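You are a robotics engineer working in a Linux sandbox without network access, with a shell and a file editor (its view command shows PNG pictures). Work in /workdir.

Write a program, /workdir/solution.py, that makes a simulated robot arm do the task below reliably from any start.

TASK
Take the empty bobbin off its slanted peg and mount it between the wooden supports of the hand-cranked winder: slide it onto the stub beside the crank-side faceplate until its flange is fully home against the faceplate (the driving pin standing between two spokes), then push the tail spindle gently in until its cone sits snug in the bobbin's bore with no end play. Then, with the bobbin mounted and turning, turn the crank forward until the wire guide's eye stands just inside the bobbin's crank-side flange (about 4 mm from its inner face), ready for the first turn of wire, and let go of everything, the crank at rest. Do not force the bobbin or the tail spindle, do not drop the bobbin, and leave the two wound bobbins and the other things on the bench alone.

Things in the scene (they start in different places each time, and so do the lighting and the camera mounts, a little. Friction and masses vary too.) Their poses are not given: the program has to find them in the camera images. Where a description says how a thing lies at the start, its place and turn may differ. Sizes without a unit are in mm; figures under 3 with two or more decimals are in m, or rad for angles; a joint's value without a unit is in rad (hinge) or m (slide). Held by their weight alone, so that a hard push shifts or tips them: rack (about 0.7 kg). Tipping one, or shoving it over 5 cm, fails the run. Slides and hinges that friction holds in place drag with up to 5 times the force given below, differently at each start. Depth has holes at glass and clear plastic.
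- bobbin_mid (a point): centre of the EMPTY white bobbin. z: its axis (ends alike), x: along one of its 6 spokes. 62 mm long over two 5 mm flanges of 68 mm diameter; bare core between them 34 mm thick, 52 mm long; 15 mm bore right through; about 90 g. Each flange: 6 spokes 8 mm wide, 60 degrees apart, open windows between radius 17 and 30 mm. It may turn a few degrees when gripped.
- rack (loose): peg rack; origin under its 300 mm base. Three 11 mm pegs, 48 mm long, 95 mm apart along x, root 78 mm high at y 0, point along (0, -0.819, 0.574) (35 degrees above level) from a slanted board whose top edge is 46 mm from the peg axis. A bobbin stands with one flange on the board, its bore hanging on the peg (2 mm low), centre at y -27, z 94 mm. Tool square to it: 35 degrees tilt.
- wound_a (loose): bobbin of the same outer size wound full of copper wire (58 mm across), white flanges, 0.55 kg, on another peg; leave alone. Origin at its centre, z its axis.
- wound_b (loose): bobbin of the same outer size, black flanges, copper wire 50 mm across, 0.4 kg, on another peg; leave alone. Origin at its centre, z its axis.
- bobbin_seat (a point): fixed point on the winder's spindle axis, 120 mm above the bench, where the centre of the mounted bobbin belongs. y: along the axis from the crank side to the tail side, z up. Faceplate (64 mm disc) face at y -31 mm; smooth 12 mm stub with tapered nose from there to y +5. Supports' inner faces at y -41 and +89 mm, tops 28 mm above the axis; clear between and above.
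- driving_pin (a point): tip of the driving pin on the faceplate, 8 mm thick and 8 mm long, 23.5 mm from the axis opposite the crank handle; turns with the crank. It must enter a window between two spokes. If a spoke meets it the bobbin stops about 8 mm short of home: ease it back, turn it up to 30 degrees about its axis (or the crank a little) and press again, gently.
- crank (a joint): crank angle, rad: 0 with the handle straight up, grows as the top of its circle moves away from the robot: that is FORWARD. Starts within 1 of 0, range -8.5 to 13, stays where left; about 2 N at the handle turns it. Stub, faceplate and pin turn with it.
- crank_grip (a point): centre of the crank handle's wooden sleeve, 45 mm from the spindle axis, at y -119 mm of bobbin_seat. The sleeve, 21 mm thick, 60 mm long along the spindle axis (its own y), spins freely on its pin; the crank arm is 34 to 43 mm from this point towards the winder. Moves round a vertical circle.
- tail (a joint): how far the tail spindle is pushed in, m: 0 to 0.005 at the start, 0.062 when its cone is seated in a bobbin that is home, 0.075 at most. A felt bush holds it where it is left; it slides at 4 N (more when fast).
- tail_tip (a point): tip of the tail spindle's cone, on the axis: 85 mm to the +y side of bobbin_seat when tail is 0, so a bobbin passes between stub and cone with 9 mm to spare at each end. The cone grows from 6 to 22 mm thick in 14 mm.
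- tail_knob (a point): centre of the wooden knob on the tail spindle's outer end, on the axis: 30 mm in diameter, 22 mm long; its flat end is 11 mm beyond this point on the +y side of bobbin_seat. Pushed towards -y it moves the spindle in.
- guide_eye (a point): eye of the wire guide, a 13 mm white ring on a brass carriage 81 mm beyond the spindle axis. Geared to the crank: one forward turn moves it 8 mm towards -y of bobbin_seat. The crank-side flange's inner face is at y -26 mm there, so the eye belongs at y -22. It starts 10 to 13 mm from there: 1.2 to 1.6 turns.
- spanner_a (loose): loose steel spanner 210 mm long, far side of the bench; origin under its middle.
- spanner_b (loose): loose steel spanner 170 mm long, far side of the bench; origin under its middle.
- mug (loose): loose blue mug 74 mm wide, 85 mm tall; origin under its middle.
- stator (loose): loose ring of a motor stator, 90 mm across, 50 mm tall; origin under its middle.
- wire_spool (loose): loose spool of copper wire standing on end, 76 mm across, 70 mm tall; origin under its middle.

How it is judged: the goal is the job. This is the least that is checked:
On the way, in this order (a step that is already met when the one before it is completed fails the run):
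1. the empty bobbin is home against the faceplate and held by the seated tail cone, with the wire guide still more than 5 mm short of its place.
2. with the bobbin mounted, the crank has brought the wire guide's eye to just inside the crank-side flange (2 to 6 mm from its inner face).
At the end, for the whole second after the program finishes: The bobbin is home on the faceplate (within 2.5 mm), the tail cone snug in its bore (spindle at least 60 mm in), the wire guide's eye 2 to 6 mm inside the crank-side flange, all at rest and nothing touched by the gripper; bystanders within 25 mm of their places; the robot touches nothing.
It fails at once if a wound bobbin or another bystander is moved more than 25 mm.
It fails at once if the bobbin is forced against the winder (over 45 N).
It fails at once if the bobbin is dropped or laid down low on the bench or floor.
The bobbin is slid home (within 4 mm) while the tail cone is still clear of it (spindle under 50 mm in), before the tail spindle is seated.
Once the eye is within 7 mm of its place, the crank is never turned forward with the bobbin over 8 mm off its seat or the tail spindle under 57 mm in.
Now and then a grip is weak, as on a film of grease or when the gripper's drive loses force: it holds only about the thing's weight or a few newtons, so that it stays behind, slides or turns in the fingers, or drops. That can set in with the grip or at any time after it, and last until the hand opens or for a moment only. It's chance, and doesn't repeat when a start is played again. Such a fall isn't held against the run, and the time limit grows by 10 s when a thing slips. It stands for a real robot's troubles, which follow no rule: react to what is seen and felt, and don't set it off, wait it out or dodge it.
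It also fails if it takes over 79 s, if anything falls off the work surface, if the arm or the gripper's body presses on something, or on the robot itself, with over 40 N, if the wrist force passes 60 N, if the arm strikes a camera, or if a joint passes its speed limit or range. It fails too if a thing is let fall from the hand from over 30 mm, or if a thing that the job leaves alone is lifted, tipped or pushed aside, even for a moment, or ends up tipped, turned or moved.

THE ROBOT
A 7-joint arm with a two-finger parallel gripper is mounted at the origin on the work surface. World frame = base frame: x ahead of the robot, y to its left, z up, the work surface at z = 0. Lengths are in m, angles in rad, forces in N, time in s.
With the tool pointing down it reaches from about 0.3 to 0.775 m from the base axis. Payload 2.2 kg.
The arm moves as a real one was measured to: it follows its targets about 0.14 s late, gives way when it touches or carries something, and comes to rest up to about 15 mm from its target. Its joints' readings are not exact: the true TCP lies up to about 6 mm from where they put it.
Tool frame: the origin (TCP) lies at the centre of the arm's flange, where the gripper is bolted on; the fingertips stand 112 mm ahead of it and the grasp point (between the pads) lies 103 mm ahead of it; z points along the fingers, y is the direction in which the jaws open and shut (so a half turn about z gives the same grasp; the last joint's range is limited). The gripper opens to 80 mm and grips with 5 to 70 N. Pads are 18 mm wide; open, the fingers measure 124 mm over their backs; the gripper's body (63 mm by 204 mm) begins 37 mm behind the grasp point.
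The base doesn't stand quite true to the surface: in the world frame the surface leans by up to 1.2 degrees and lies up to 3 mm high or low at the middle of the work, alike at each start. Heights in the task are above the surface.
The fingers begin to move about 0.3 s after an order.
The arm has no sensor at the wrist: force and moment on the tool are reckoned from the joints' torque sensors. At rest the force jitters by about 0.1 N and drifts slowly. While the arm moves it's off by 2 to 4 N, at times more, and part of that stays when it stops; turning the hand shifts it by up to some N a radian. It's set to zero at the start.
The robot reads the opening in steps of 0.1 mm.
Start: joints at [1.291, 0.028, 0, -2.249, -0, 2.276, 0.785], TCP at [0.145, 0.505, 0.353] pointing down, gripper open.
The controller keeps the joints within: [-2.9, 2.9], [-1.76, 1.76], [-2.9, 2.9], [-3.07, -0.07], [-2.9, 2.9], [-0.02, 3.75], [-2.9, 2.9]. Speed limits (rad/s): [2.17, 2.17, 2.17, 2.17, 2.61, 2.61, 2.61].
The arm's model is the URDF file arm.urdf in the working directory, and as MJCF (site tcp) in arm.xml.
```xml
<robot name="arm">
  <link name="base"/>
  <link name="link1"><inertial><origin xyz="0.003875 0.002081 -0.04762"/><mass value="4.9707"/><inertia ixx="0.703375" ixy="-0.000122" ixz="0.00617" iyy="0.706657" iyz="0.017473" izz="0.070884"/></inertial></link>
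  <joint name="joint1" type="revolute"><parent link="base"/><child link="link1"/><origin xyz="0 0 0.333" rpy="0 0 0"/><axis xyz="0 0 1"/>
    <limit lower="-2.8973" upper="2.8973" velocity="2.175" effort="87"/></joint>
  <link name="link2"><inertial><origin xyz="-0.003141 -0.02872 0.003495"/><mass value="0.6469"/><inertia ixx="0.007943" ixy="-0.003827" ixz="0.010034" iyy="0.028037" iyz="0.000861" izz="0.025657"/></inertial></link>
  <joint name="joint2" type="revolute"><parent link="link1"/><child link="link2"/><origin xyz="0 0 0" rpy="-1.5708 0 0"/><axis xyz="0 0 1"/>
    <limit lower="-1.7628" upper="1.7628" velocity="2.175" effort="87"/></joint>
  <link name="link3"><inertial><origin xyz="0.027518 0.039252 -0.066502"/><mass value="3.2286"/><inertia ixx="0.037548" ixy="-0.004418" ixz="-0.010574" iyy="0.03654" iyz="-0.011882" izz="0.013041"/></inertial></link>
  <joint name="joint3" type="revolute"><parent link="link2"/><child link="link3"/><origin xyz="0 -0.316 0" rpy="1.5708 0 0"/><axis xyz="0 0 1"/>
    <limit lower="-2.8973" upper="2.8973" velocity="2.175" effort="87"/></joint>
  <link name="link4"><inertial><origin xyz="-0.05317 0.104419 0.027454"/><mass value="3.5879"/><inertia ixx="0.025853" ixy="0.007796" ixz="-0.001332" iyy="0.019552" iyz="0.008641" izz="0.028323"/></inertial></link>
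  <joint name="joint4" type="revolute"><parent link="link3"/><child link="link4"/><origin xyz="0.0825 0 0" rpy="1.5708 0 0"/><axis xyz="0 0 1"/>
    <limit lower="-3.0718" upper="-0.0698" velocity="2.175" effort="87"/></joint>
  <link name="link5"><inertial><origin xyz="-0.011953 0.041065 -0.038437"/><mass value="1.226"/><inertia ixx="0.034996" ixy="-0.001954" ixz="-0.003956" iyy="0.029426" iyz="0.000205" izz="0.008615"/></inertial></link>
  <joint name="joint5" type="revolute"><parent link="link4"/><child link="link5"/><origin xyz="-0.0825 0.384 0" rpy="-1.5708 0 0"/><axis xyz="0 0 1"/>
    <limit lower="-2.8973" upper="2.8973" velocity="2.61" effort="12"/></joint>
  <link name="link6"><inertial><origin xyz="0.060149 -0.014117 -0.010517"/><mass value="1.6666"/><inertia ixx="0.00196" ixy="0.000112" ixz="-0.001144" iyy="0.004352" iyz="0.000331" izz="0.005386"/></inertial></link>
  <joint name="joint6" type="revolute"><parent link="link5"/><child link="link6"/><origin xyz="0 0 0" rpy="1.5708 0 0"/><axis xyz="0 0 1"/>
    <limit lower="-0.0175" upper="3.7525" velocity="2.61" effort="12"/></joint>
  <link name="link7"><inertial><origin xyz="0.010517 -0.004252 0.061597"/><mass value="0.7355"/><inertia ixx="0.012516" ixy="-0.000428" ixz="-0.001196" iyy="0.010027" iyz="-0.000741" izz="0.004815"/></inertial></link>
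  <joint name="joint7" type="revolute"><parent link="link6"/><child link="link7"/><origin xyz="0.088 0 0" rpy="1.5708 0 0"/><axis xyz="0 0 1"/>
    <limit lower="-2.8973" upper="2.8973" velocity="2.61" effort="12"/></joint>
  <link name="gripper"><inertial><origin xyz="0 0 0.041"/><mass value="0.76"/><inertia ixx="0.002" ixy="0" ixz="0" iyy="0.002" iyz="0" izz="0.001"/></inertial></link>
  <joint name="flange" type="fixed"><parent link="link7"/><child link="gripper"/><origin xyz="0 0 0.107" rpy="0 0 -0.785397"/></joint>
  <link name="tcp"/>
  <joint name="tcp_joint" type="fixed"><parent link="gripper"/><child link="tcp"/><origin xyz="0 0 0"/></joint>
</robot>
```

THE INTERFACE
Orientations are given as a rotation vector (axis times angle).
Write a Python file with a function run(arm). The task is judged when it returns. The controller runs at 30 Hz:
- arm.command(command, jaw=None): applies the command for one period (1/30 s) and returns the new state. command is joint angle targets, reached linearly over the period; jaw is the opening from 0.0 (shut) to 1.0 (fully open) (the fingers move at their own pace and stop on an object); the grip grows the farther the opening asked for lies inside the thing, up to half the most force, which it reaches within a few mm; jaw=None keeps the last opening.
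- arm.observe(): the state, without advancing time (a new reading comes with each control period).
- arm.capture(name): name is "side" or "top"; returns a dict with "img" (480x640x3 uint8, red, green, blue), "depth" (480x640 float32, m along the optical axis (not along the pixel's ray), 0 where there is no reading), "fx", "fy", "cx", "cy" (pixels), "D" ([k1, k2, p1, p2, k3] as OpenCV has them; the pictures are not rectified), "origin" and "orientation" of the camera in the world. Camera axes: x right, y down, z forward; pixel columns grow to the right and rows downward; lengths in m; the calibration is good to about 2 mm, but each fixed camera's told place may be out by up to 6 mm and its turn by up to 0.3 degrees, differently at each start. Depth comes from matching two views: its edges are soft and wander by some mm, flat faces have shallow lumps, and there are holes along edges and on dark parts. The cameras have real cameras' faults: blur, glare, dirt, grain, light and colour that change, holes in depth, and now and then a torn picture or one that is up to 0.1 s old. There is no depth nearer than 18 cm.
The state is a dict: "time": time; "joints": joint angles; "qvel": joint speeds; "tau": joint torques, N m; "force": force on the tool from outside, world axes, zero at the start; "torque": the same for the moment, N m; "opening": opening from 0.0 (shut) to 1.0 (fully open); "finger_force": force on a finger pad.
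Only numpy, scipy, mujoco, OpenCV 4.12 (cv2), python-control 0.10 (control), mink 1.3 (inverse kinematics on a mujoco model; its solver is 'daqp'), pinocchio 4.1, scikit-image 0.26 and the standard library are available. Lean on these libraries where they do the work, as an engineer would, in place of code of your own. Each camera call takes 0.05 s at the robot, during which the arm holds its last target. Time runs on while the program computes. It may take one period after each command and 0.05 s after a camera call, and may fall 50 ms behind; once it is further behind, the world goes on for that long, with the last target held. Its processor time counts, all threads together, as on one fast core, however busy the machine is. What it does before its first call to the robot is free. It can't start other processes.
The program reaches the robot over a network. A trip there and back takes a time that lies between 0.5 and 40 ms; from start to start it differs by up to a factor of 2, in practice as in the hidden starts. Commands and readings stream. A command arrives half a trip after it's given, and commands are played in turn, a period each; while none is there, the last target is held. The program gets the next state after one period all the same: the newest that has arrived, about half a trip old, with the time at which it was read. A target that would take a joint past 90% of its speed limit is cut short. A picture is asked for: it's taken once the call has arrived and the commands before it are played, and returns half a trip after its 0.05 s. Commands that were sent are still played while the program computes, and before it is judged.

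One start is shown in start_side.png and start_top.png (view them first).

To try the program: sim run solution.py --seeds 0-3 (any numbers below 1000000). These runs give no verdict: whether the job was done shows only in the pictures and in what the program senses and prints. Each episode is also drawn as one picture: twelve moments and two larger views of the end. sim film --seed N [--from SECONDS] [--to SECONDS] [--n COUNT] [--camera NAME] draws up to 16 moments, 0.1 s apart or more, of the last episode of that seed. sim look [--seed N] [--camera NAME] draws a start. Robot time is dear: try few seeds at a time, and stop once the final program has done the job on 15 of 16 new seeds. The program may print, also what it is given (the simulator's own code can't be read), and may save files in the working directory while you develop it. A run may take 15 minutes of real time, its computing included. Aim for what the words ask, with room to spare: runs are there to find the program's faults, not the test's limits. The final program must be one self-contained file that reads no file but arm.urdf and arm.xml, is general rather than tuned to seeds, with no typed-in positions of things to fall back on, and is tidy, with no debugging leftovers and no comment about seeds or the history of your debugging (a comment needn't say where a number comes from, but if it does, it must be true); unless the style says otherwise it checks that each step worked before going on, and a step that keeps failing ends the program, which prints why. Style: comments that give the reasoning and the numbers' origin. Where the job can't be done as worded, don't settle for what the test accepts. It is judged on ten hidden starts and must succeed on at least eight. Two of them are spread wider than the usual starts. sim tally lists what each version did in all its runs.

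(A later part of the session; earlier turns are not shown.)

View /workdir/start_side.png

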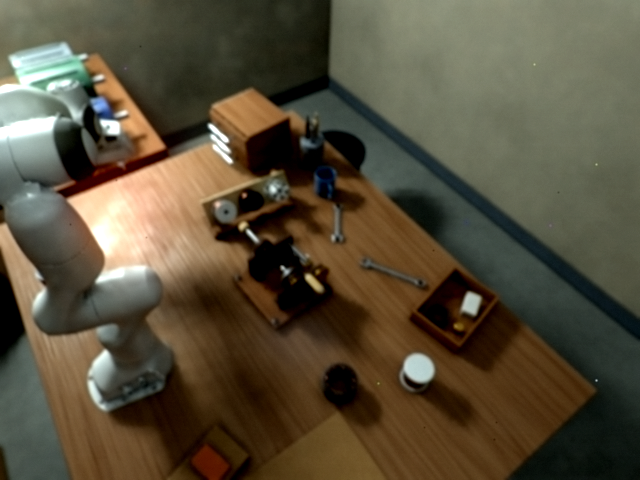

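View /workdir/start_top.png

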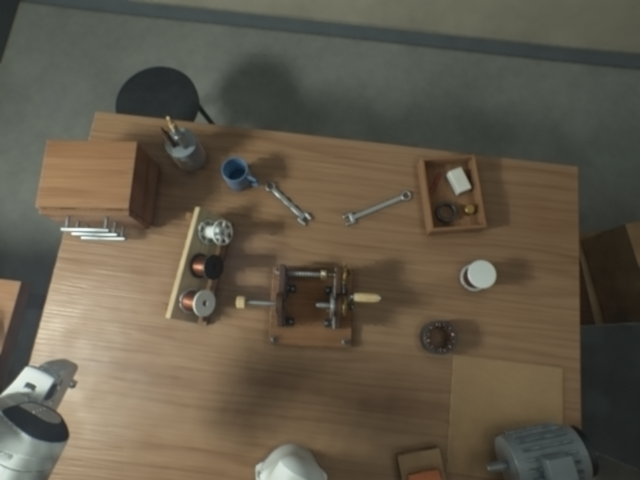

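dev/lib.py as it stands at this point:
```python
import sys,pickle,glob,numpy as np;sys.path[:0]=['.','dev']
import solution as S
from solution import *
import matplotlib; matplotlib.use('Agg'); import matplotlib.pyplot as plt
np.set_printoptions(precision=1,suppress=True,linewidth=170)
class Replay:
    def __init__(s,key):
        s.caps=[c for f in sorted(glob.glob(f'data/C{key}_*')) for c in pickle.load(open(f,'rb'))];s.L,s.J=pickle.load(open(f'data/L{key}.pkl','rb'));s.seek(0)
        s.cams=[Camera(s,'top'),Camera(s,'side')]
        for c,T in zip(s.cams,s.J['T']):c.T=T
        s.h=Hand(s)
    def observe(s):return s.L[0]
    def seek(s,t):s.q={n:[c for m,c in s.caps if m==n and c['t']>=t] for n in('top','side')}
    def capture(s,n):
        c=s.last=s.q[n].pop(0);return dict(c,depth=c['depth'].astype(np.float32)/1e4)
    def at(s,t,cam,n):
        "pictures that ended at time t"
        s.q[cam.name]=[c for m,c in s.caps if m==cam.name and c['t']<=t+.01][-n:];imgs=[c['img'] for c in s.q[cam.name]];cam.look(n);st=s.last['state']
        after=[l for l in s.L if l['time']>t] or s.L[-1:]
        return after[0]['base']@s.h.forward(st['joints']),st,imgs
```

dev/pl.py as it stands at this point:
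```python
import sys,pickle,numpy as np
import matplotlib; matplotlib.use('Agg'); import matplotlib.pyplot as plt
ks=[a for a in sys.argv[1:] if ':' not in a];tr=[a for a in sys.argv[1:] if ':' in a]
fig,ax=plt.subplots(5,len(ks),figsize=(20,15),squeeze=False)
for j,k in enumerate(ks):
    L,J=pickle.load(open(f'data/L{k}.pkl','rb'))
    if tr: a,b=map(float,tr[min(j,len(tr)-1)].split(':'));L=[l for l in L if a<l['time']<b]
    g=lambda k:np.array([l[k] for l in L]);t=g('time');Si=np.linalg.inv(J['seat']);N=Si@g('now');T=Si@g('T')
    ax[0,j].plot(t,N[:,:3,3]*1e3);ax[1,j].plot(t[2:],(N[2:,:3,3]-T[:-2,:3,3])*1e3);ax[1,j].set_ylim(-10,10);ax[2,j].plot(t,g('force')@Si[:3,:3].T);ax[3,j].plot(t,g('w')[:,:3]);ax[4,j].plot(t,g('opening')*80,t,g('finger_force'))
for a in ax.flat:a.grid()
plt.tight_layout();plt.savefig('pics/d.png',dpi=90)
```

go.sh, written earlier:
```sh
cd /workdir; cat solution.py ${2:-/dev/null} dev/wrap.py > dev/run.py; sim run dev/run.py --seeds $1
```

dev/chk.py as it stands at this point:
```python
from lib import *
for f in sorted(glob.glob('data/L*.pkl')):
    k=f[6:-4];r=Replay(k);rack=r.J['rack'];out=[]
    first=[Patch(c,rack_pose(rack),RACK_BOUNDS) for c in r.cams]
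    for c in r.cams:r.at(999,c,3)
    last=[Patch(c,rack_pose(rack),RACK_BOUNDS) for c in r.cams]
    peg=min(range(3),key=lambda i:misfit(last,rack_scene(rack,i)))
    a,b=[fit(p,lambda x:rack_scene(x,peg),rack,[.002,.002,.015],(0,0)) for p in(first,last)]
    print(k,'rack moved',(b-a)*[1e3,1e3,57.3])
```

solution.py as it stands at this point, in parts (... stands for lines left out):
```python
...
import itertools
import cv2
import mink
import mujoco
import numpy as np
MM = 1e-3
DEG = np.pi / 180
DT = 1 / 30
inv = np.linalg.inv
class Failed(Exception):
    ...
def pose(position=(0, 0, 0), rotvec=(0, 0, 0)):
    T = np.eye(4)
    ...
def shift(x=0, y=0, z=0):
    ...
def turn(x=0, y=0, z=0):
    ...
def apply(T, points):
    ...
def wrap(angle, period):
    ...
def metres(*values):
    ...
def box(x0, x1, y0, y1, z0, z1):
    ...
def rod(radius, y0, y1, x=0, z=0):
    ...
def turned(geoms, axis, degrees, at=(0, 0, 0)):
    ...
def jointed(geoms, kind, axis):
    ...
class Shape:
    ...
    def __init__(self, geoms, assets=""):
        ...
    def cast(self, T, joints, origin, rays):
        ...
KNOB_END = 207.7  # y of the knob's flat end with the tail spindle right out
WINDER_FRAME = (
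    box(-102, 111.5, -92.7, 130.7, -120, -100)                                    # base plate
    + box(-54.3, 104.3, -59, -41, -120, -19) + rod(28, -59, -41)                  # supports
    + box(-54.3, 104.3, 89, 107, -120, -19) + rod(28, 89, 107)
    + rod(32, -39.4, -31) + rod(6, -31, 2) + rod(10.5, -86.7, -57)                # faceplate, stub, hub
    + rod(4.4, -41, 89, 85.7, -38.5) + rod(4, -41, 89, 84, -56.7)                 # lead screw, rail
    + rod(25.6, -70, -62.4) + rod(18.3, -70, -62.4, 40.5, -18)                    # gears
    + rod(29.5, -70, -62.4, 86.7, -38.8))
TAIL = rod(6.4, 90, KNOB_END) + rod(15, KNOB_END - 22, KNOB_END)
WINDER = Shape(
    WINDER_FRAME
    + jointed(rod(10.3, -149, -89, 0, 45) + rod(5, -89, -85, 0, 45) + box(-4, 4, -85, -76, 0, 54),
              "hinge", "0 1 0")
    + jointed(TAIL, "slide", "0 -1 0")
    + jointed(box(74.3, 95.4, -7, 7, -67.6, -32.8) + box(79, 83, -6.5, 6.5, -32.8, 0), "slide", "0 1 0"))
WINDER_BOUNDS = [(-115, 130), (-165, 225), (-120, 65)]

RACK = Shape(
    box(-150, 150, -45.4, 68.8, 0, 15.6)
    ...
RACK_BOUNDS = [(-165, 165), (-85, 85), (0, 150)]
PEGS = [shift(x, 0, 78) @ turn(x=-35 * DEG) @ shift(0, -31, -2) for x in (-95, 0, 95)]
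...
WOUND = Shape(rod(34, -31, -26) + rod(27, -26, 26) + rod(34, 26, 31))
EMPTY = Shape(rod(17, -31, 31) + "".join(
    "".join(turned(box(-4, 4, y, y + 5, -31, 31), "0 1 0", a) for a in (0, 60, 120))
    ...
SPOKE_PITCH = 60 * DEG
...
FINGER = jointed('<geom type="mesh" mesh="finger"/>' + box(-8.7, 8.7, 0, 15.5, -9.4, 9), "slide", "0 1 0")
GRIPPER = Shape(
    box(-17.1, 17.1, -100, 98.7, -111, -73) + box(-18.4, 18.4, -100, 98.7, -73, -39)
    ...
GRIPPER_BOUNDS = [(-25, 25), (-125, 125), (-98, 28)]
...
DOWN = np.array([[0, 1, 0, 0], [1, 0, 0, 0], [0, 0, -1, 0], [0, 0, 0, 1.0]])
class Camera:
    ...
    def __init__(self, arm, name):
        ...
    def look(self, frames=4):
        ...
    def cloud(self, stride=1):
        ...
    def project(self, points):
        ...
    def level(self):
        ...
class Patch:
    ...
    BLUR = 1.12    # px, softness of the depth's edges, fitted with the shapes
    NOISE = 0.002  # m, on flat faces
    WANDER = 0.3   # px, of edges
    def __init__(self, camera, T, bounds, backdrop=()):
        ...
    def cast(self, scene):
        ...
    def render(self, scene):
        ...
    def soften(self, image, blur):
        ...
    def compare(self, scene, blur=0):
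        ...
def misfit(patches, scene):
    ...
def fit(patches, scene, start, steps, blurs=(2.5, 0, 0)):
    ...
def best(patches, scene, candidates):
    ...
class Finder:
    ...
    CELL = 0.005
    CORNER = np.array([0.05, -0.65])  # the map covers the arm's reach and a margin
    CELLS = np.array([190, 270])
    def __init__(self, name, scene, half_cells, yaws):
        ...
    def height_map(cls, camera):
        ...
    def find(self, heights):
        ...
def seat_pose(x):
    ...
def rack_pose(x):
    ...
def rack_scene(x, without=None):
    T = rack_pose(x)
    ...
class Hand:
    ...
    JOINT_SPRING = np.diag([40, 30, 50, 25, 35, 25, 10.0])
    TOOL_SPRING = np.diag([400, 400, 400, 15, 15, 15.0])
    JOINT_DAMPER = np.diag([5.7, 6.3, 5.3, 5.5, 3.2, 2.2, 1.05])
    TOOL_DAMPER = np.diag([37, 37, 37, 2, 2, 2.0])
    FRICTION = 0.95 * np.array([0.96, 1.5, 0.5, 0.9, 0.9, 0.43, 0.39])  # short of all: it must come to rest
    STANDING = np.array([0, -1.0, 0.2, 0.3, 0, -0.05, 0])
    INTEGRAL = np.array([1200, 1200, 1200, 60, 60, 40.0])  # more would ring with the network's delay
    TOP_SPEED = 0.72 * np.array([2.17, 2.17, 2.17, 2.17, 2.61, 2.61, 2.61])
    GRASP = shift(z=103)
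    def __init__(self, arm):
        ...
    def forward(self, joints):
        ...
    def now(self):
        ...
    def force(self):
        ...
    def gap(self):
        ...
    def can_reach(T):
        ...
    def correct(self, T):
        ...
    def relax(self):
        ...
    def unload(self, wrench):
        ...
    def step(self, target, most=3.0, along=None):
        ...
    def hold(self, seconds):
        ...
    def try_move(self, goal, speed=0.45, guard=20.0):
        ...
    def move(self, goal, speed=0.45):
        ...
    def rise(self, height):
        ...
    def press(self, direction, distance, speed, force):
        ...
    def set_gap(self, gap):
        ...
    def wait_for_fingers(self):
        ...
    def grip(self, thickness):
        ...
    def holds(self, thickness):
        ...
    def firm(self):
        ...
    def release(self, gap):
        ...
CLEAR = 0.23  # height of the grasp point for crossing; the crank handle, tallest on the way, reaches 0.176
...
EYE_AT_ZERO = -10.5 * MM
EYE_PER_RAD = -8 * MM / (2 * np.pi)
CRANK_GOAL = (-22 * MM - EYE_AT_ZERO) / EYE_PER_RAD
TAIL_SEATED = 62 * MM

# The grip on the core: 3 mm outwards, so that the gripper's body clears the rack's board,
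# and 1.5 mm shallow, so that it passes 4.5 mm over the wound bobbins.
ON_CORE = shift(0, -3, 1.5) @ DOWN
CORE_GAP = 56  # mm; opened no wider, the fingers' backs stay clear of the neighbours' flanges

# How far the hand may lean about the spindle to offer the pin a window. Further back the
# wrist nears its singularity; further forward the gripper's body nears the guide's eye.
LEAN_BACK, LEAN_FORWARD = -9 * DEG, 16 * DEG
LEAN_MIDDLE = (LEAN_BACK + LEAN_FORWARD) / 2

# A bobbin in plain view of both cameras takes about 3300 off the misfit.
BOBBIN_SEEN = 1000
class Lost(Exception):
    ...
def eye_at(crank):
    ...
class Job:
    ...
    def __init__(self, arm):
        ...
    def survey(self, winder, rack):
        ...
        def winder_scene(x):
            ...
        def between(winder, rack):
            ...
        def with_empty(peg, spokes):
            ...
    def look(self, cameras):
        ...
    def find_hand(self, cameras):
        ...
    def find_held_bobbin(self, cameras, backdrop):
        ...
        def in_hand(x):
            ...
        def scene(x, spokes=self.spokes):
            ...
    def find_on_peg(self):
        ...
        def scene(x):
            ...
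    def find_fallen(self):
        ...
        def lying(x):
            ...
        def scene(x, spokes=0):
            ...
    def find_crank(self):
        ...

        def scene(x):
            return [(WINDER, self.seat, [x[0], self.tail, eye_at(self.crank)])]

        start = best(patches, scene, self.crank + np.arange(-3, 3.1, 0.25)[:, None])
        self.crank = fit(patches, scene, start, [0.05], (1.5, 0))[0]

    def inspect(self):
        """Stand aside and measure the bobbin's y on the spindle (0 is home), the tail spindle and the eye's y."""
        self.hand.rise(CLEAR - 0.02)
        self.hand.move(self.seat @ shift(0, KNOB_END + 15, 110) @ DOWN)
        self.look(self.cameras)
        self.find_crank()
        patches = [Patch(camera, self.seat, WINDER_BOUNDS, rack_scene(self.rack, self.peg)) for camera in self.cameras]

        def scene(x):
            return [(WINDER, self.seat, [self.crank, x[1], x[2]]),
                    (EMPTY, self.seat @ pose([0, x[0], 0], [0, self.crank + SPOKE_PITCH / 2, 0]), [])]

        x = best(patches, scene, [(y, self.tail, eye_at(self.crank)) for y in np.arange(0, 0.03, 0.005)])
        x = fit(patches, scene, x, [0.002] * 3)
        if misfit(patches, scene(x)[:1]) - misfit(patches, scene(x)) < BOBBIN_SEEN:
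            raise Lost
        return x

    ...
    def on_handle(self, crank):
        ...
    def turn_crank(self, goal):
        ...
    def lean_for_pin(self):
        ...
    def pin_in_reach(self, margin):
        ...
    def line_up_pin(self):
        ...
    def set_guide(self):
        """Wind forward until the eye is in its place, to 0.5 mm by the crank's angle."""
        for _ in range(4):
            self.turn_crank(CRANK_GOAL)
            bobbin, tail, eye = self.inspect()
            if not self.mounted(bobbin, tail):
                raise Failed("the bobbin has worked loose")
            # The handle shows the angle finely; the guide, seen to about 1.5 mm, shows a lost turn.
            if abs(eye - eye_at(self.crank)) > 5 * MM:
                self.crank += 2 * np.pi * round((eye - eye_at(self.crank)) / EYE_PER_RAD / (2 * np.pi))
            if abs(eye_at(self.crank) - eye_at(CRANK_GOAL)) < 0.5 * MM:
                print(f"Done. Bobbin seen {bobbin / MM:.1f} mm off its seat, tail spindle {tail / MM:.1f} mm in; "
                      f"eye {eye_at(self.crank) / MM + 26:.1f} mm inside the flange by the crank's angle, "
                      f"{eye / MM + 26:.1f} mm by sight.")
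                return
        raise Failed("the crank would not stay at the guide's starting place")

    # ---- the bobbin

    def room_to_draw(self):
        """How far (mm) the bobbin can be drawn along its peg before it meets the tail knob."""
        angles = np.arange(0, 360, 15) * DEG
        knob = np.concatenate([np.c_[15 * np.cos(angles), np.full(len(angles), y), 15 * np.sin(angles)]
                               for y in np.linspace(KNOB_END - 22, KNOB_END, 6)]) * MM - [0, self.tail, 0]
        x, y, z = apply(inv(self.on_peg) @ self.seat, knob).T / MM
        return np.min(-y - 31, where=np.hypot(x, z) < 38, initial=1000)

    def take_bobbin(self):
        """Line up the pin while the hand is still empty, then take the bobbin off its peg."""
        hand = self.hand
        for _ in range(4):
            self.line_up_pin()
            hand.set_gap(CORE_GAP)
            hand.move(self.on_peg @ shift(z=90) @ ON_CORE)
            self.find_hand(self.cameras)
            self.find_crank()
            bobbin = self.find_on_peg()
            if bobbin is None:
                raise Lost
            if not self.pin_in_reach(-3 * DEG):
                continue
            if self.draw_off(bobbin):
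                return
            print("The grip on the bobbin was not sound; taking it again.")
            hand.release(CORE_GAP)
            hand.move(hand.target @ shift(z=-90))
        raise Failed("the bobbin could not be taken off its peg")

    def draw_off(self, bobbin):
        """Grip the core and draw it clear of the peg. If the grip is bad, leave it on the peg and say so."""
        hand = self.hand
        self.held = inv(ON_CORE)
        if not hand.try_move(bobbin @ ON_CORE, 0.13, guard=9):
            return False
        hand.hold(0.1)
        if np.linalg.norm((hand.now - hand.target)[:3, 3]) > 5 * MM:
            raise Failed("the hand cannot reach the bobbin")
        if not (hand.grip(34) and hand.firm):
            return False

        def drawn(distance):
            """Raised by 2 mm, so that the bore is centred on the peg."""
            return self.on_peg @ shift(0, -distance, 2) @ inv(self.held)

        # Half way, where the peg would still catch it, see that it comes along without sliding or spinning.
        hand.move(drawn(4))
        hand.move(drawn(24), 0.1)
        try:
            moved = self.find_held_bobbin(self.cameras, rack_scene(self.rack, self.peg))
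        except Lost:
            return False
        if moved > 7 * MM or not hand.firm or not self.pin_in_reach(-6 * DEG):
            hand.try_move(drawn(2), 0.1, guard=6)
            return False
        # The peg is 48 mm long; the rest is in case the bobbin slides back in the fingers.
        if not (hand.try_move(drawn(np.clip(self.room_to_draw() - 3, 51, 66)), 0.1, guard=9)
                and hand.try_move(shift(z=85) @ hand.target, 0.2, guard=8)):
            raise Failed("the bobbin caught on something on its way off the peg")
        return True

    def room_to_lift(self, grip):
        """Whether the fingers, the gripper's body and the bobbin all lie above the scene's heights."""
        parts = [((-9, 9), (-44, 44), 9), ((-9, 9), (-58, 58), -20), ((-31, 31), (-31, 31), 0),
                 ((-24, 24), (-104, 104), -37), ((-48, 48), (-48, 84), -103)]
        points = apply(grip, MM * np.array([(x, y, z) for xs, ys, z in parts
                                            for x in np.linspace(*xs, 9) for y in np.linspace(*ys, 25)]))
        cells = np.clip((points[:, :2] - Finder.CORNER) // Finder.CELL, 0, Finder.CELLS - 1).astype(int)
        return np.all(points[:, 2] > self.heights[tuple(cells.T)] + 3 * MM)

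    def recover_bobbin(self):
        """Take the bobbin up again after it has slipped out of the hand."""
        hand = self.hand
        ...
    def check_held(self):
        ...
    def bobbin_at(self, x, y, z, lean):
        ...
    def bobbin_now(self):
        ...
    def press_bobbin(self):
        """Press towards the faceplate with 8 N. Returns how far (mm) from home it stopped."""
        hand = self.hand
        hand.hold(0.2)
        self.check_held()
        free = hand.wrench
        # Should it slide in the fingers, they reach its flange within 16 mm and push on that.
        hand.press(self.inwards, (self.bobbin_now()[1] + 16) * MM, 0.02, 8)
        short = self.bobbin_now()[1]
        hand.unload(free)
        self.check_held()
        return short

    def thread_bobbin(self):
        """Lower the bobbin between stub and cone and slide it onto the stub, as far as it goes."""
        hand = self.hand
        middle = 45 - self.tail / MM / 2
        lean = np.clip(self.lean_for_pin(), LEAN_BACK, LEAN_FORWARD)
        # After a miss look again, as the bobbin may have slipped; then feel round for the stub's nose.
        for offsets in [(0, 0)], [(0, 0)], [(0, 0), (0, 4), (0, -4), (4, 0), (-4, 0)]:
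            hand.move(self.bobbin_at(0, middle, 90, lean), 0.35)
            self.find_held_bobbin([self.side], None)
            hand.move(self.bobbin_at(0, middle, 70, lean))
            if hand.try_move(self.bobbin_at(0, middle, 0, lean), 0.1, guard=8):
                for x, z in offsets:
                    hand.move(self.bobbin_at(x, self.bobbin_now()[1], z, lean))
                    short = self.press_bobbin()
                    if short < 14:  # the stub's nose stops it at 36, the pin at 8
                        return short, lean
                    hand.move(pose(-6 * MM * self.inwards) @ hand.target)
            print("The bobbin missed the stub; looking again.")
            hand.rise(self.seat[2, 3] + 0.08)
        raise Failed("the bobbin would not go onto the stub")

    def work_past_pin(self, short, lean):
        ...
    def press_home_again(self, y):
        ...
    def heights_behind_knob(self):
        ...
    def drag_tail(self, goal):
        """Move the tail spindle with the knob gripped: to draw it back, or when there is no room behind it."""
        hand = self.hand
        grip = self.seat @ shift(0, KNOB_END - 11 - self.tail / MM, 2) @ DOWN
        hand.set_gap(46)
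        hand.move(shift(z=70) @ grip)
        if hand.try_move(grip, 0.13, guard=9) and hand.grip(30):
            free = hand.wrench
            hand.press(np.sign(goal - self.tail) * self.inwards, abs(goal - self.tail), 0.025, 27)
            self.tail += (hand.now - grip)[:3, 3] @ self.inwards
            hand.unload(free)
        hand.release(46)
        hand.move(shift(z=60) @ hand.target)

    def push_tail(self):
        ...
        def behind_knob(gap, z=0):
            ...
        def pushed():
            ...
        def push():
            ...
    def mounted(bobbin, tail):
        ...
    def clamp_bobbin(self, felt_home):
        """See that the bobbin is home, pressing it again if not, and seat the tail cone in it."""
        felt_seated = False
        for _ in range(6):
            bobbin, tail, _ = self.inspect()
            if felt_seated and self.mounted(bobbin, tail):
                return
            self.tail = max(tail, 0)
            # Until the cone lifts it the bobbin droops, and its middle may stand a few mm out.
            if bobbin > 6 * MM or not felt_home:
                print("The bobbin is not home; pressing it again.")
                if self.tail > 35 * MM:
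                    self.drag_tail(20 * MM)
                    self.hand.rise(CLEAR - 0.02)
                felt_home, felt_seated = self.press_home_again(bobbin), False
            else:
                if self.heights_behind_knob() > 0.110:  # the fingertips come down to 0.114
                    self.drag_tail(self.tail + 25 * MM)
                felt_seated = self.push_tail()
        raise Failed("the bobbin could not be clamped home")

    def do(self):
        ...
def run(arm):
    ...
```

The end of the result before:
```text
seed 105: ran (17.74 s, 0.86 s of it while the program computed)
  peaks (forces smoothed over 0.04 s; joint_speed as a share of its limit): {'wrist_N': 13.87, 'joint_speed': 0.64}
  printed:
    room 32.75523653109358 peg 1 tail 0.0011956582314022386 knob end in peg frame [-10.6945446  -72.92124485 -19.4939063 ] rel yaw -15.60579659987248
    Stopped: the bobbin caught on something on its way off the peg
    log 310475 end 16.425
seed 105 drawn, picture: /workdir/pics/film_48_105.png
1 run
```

```bash
cd /workdir; python - <<'E'
exec(open('dev/ed.py').read())
i=s.index('    def room_to_draw(self):');j=s.index('    def draw_off(self')
s=s[:i]+'''    def room_to_draw(self, tail):
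        """How far (mm) the bobbin can be drawn along its peg before it meets the tail knob."""
        knob = np.array([(r * np.cos(a), KNOB_END - tail / MM - back, r * np.sin(a))
                         for a in np.arange(0, 360, 10) * DEG
                         for r, back in [(r, 0) for r in range(0, 15, 2)] + [(15, back) for back in range(0, 23, 2)]])
        x, y, z = apply(inv(self.on_peg) @ self.seat, knob * MM).T / MM
        return np.min(-y - 31, where=np.hypot(x, z - 2) < 35, initial=1000)

    def make_room(self, room):
        """Where the tail knob stands in the bobbin's way off the peg, slide it in a little.

        No further than needed, nor than 16 mm: the 62 mm bobbin has yet to pass down the
        gap between stub and cone, which is 80 mm at the most.
        """
        if self.room_to_draw(self.tail) >= room:
            return
        tails = np.arange(self.tail, 16.5 * MM, 0.5 * MM)
        goal = next((tail for tail in tails if self.room_to_draw(tail) >= room + 1), 16 * MM)
        if self.room_to_draw(goal) < LEAST_DRAW:
            raise Failed("the rack stands so close to the tail knob that the bobbin cannot come off its peg")
        if goal > self.tail + 1 * MM:
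            print("The tail knob is in the bobbin's way; sliding it in a little.")
            self.drag_tail(goal)

    def take_bobbin(self):
        """Prepare the winder while the hand is still empty, then take the bobbin off its peg."""
        hand = self.hand
        for attempt in range(4):
            self.make_room(LEAST_DRAW + 2 + attempt)
            self.line_up_pin()
            hand.set_gap(CORE_GAP)
            hand.move(self.on_peg @ shift(z=90) @ ON_CORE)
            self.find_hand(self.cameras)
            self.find_crank()
            self.check_tail()
            bobbin = self.find_on_peg()
            if bobbin is None:
                raise Lost
            if not self.pin_in_reach(-3 * DEG) or self.room_to_draw(self.tail) < LEAST_DRAW:
                continue
            if self.draw_off(bobbin):
                return
            print("The bobbin did not come away cleanly; taking it again.")
            hand.release(CORE_GAP)
            hand.move(hand.target @ shift(z=-90))
        raise Failed("the bobbin could not be taken off its peg")

'''+s[j:]
i=s.index('        if moved > 7 * MM');j=s.index('    def room_to_lift')
s=s[:i]+'''        if moved < 7 * MM and hand.firm and self.pin_in_reach(-6 * DEG):
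            # Room allowing, go on well past the peg's end, in case the bobbin slides back in the fingers.
            room = self.room_to_draw(self.tail)
            off = drawn(np.clip(room - 3, min(room - 0.5, 50), 66))
            if hand.try_move(off, 0.1 if room > 70 else 0.05, guard=6):
                if hand.try_move(shift(z=85) @ off, 0.2, guard=7):
                    return True
                hand.move(off)
        hand.try_move(drawn(2), 0.06, guard=6)
        if apply(inv(self.on_peg), (hand.now @ self.held)[:3, 3])[1] < -30 * MM:
            raise Failed("the bobbin is caught at the end of its peg")
        return False

'''+s[j:]
rep('''# How far the hand may lean''','''# The peg is 48 mm long, but lifted straight up the bobbin gains the last 1.4 mm within its bore's play.
LEAST_DRAW = 47

# How far the hand may lean''')
rep('''    def inspect(self):''','''    def check_tail(self):
        """If the newest pictures clearly show the tail spindle elsewhere than it was put, believe them."""
        patches = [Patch(camera, self.seat, [(-30, 30), (140, 225), (-30, 30)], rack_scene(self.rack))
                   for camera in self.cameras]
        seen, = fit(patches, lambda x: [(WINDER, self.seat, [self.crank, x[0], eye_at(self.crank)])],
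                    [self.tail], [0.002])
        if abs(seen - self.tail) > 4 * MM:
            self.tail = max(seen, 0)

    def inspect(self):''')
i=s.index('        # After a miss look again');j=s.index('        raise Failed("the bobbin would not go onto the stub")')
s=s[:i]+'''        # After a miss look again, as the bobbin may have slipped. Come down a little to either
        # side, in case a rim met a tip, and in the end feel round for the stub's nose.
        straight, around = [(0, 0)], [(0, 0), (0, 4), (0, -4), (4, 0), (-4, 0)]
        for aside, offsets in (0, straight), (2, straight), (-2, around), (0, around):
            hand.move(self.bobbin_at(0, middle, 90, lean), 0.35)
            self.find_held_bobbin([self.side], None)
            hand.move(self.bobbin_at(0, middle + aside, 52, lean))
            if hand.try_move(self.bobbin_at(0, middle + aside, 0, lean), 0.07, guard=5):
                for x, z in offsets:
                    hand.move(self.bobbin_at(x, self.bobbin_now()[1], z, lean))
                    short = self.press_bobbin()
                    if short < 14:  # the stub's nose stops it at 36, the pin at 8
                        return short, lean
                    hand.move(pose(-min(6, middle - 36) * MM * self.inwards) @ hand.target)
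            print("The bobbin missed the stub; looking again.")
            hand.rise(self.seat[2, 3] + 0.08)
'''+s[j:]
rep('''        grip = self.seat @ shift(0, KNOB_END - 11 - self.tail / MM, 2) @ DOWN
        hand.set_gap(46)
        hand.move(shift(z=70) @ grip)
''','''        grip = self.seat @ shift(0, KNOB_END - 13 - self.tail / MM, 2) @ DOWN
        hand.set_gap(46)
        hand.rise(CLEAR - 0.04)
        hand.move(shift(z=95) @ grip)
        self.find_hand([self.side])
''')
rep('''            free = hand.wrench
            hand.press(np.sign(goal - self.tail) * self.inwards, abs(goal - self.tail), 0.025, 27)
            self.tail += (hand.now - grip)[:3, 3] @ self.inwards
            hand.unload(free)
        hand.release(46)
        hand.move(shift(z=60) @ hand.target)
''','''            free, start, distance = hand.wrench, hand.now, abs(goal - self.tail)
            # Slowly over a short way, so that it stops where it should.
            hand.press(np.sign(goal - self.tail) * self.inwards, distance - 0.5 * MM,
                       np.clip(0.7 * distance, 0.008, 0.025), 27)
            hand.unload(free)
            self.tail += (hand.now - start)[:3, 3] @ self.inwards
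        hand.release(46)
        hand.rise(CLEAR - 0.02)
''')
rep('''                    self.drag_tail(20 * MM)
                    self.hand.rise(CLEAR - 0.02)
''','''                    self.drag_tail(20 * MM)
''')
rep('''"""Move the tail spindle with the knob gripped: to draw it back, or when there is no room behind it."""''','''"""Move the tail spindle with the knob gripped: to draw it back, or where the rack is close behind it."""''')
save()
E
awk 'length>120' solution.py
cat > dev/f_show.py <<'E'

_d=Job.draw_off
def _dd(self,b):
    print('room',self.room_to_draw(self.tail),'tail',self.tail,self.hand.state['time']);return _d(self,b)
Job.draw_off=_dd
_c=Job.check_tail
def _cc(self):
    patches = [Patch(camera, self.seat, [(-30, 30), (140, 225), (-30, 30)], rack_scene(self.rack)) for camera in self.cameras]
    print('tail seen',fit(patches, lambda x: [(WINDER, self.seat, [self.crank, x[0], eye_at(self.crank)])],[self.tail], [0.002]),self.tail);_c(self)
Job.check_tail=_cc
E
cat > dev/t9.py <<'E'
from lib import *
for f in sorted(glob.glob('data/L*.pkl')):
    k=f[6:-4];r=Replay(k);ts=[c['t'] for n,c in r.caps if n=='top'];t=ts[8]+.4
    for c in r.cams:r.at(t,c,3)
    seat=r.J['seat'];p=[Patch(c,seat,[(-30,30),(140,225),(-30,30)],rack_scene(r.J['rack'])) for c in r.cams]
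    print(k,[round(fit(p,lambda x:[(WINDER,seat,[0,x[0],-.01])],[t0],[.002])[0]*1e3,1) for t0 in(.002,.014)])
E
python dev/t9.py; bash dev/go.sh 105 dev/f_show.py; python dev/pl.py 310475 4:12; cp pics/d.png pics/d1.png; python dev/pl.py 310475 18:36
```

View /workdir/pics/d.png

```text
301229 [np.float64(5.2), np.float64(5.1)]
304287 [np.float64(1.3), np.float64(1.3)]
305311 [np.float64(-0.5), np.float64(-0.4)]
310475 [np.float64(0.4), np.float64(0.1)]
311151 [np.float64(0.4), np.float64(0.5)]
314323 [np.float64(2.7), np.float64(2.7)]
314609 [np.float64(-0.5), np.float64(-0.5)]
315669 [np.float64(0.5), np.float64(0.4)]
321985 [np.float64(1.3), np.float64(1.3)]
323937 [np.float64(1.7), np.float64(1.5)]
328688 [np.float64(-0.1), np.float64(-0.1)]
336277 [np.float64(3.5), np.float64(3.6)]
340997 [np.float64(0.5), np.float64(0.2)]
341464 [np.float64(0.6), np.float64(0.7)]
seed 105: ran (2.91 s, 0.76 s of it while the program computed)
  peaks (forces smoothed over 0.04 s; joint_speed as a share of its limit): {'wrist_N': 0.04, 'joint_speed': 0.0}
  printed:
    Stopped: the rack stands so close to the tail knob that the bobbin cannot come off its peg
    log 310475 end 1.6
1 run
Traceback (most recent call last):
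  File "/workdir/dev/pl.py", line 8, in <module>
    g=lambda k:np.array([l[k] for l in L]);t=g('time');Si=np.linalg.inv(J['seat']);N=Si@g('now');T=Si@g('T')
                                                                                     ~~^~~~~~~~~
ValueError: matmul: Input operand 1 has a mismatch in its core dimension 0, with gufunc signature (n?,k),(k,m?)->(n?,m?) (size 0 is different from 4)
Traceback (most recent call last):
  File "/workdir/dev/pl.py", line 8, in <module>
    g=lambda k:np.array([l[k] for l in L]);t=g('time');Si=np.linalg.inv(J['seat']);N=Si@g('now');T=Si@g('T')
                                                                                     ~~^~~~~~~~~
ValueError: matmul: Input operand 1 has a mismatch in its core dimension 0, with gufunc signature (n?,k),(k,m?)->(n?,m?) (size 0 is different from 4)
```

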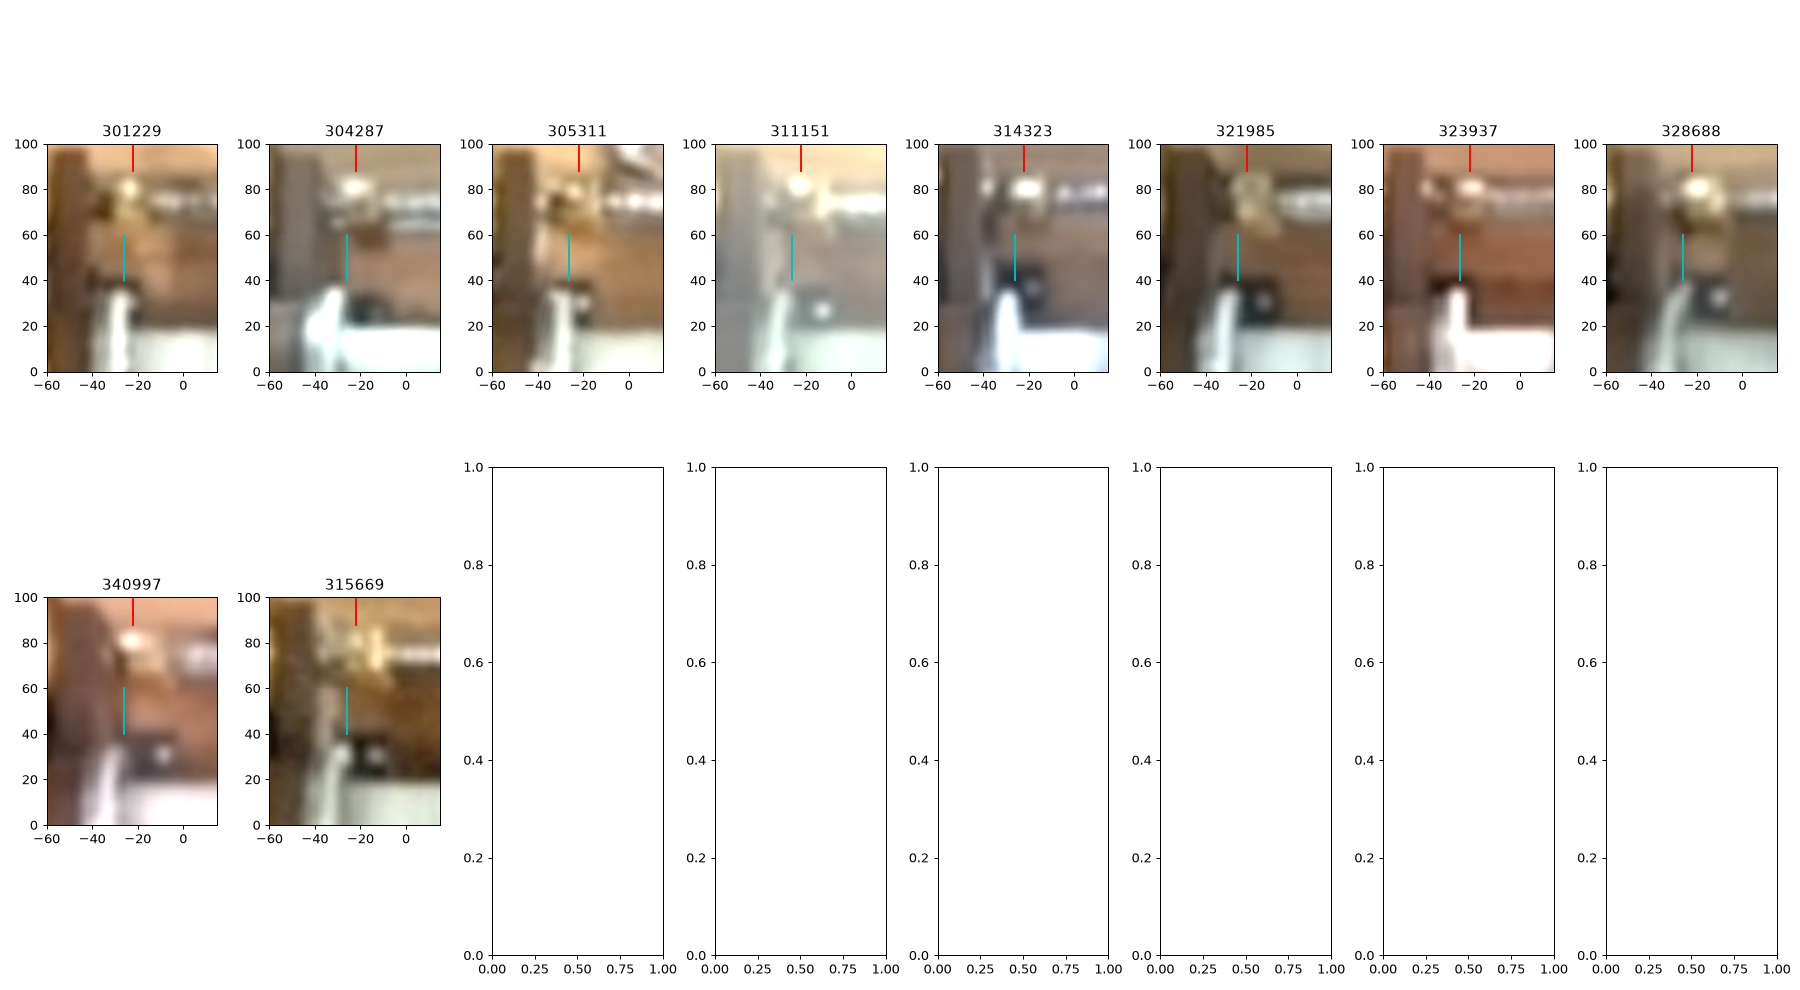

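```bash
cd /workdir; cat > dev/t10.py <<'E'
from lib import *
L,J=pickle.load(open('data/L310475.pkl','rb'));j=Job.__new__(Job);j.seat=J['seat'];j.on_peg=rack_pose(J['rack'])@PEGS[1]
print([(t,round(float(j.room_to_draw(t*MM)),1)) for t in range(0,22,2)])
for t in(1,16):print(apply(inv(j.on_peg)@j.seat,np.array([[0,KNOB_END-t,z] for z in(-15,0,15)])*MM)/MM)
j.seat=seat_pose([.441,-.054,-3.4*DEG]);j.on_peg=rack_pose([.498,.241,-34*DEG])@PEGS[1];print([(t,round(float(j.room_to_draw(t*MM)),1)) for t in range(0,22,2)])
E
python dev/t10.py
```

```text
[(0, 31.8), (2, 33.3), (4, 34.9), (6, 36.6), (8, 38.2), (10, 40.2), (12, 42.3), (14, 44.0), (16, 46.4), (18, 49.1), (20, 50.7)]
[[-10.7 -64.2 -31.7]
 [-10.7 -72.8 -19.4]
 [-10.7 -81.4  -7.1]]
[[ -6.7 -76.  -40. ]
 [ -6.7 -84.6 -27.7]
 [ -6.7 -93.2 -15.4]]
[(0, 31.5), (2, 33.8), (4, 36.7), (6, 39.3), (8, 42.5), (10, 45.0), (12, 48.1), (14, 50.7), (16, 53.6), (18, 56.5), (20, 59.4)]
```

```bash
cd /workdir; python - <<'E'
exec(open('dev/ed.py').read())
rep('''# The peg is 48 mm long, but lifted straight up the bobbin gains the last 1.4 mm within its bore's play.
LEAST_DRAW = 47
''','''PEG_LENGTH = 48  # mm
''')
i=s.index('    def room_to_draw(self');j=s.index('    def take_bobbin(self')
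s=s[:i]+'''    def drawn(self, distance, tip=0):
        """The bobbin drawn so far (mm) along its peg, its bore about centred, and tipped up about the part still on."""
        pivot = shift(y=31 - (PEG_LENGTH - distance) / 2)
        return self.on_peg @ shift(0, -distance, 1.5) @ pivot @ turn(x=-tip) @ inv(pivot)

    def gap_to_knob(self, bobbin, tail):
        """How far (mm) the bobbin could go along its axis before its outer flange met the tail knob."""
        x, y, z = apply(inv(bobbin) @ self.seat @ pose([0, -tail, 0]), KNOB_POINTS).T / MM
        return np.min(-y - 31, where=np.hypot(x, z) < 35, initial=1000)

    def way_off(self, tail):
        """The bobbin's poses from half way to clear of the peg."""
        room = self.gap_to_knob(self.drawn(0), tail)
        if room > PEG_LENGTH + 7:
            # Room allowing, go well past the peg's end, in case the bobbin slides back in the fingers.
            return [self.drawn(min(room - 3, 66))]
        # Tipping it up swings its lower rim over the knob. This uses 2.4 of the bore's 4 mm of play.
        return [self.drawn(PEG_LENGTH - left, min(2.4 / max(left, 1), 22 * DEG)) for left in (16, 11, 7, 3, -2)]

    def room_on_way_off(self, tail):
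        return min(self.gap_to_knob(bobbin, tail) for bobbin in self.way_off(tail))

    def make_room(self, spare):
        """Where the tail knob stands in the bobbin's way off the peg, slide it in a little.

        No further than needed, nor than 14 mm: the 62 mm bobbin has yet to pass down the
        gap between stub and cone, which is 80 mm at the most.
        """
        most = max(14 * MM, self.tail)
        goal = next((tail for tail in np.arange(self.tail, most, MM) if self.room_on_way_off(tail) >= spare), most)
        if self.room_on_way_off(goal) < 0:
            raise Failed("the rack stands so close to the tail knob that the bobbin cannot come off its peg")
        if goal > self.tail + 0.5 * MM:
            print("The tail knob is in the bobbin's way; sliding it in a little.")
            self.drag_tail(goal)

'''+s[j:]
rep('self.make_room(LEAST_DRAW + 2 + attempt)','self.make_room(2.5)')
rep('for attempt in range(4):','for _ in range(4):')
rep('self.room_to_draw(self.tail) < LEAST_DRAW','self.room_on_way_off(self.tail) < -1')
i=s.index('        def drawn(distance):');j=s.index('    def room_to_lift')
s=s[:i]+'''        # Half way, where the peg would still catch it, see that it comes along without sliding or spinning.
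        hand.move(self.drawn(4) @ ON_CORE)
        hand.move(self.drawn(24) @ ON_CORE, 0.1)
        try:
            moved = self.find_held_bobbin(self.cameras, rack_scene(self.rack, self.peg))
        except Lost:
            return False
        way_back = [self.drawn(2), self.drawn(24)]
        if moved < 7 * MM and hand.firm and self.pin_in_reach(-6 * DEG):
            way = self.way_off(self.tail)
            for bobbin, speed in [(bobbin, 0.1) for bobbin in way] + [(shift(z=85) @ way[-1], 0.2)]:
                if not hand.try_move(bobbin @ inv(self.held), speed, guard=7):
                    break
                way_back.append(bobbin)
            else:
                return True
        for bobbin in reversed(way_back):
            hand.try_move(bobbin @ inv(self.held), 0.08, guard=6)
        if apply(inv(self.on_peg), (hand.now @ self.held)[:3, 3])[1] < -30 * MM:
            raise Failed("the bobbin is caught at the end of its peg")
        return False

'''+s[j:]
rep('''WINDER = Shape(
''','''KNOB_POINTS = MM * np.array([
    (r * np.cos(a), KNOB_END - back, r * np.sin(a)) for a in np.arange(0, 360, 10) * DEG
    for r, back in [(r, 0) for r in range(0, 15, 2)] + [(15, back) for back in range(0, 23, 2)]])
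WINDER = Shape(
''')
save()
E
cat > dev/t10.py <<'E'
from lib import *
L,J=pickle.load(open('data/L310475.pkl','rb'));j=Job.__new__(Job);j.seat=J['seat'];j.on_peg=rack_pose(J['rack'])@PEGS[1]
for i in range(2):
    for t in range(0,18,4):print(t,np.array([j.gap_to_knob(b,t*MM) for b in j.way_off(t*MM)]))
    j.seat=seat_pose([.441,-.054,-3.4*DEG]);j.on_peg=rack_pose([.498,.241,-34*DEG])@PEGS[1]
E
python dev/t10.py; awk 'length>120' solution.py; sed -i 's/self.room_to_draw(self.tail)/self.room_on_way_off(self.tail)/' dev/f_show.py;  bash dev/go.sh 105 dev/f_show.py; python dev/pl.py 310475 18:36
```

View /workdir/pics/d.png

```text
0 [ -3.7  -8.2 -10.4 -13.7 -20.6]
4 [  1.7  -3.9  -3.9  -5.4 -12.5]
8 [   6.1    2.6 1000.  1000.  1000. ]
12 [  12.5    8.9 1000.  1000.  1000. ]
16 [  17.1   15.3 1000.  1000.  1000. ]
0 [   1.4   -2.    -1.6 1000.   -10.1]
4 [   7.6    4.8 1000.  1000.  1000. ]
8 [  14.1   11.8 1000.  1000.  1000. ]
12 [  21. 1000. 1000. 1000. 1000.]
16 [1000. 1000. 1000. 1000. 1000.]
seed 105: ran (63.26 s, 2.42 s of it while the program computed)
  peaks (forces smoothed over 0.04 s; joint_speed as a share of its limit): {'wrist_N': 20.28, 'joint_speed': 0.65}
  printed:
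    The tail knob is in the bobbin's way; sliding it in a little.
    tail seen [0.00764312] 0.009156100219045548
    room 5.077148904208045 tail 0.009156100219045548 18.6333
    Done. Bobbin seen 0.5 mm off its seat, tail spindle 62.1 mm in; eye 4.0 mm inside the flange by the crank's angle, 2.7 mm by sight.
    log 310475 end 61.8917
seed 105 drawn, picture: /workdir/pics/film_50_105.png
1 run
```

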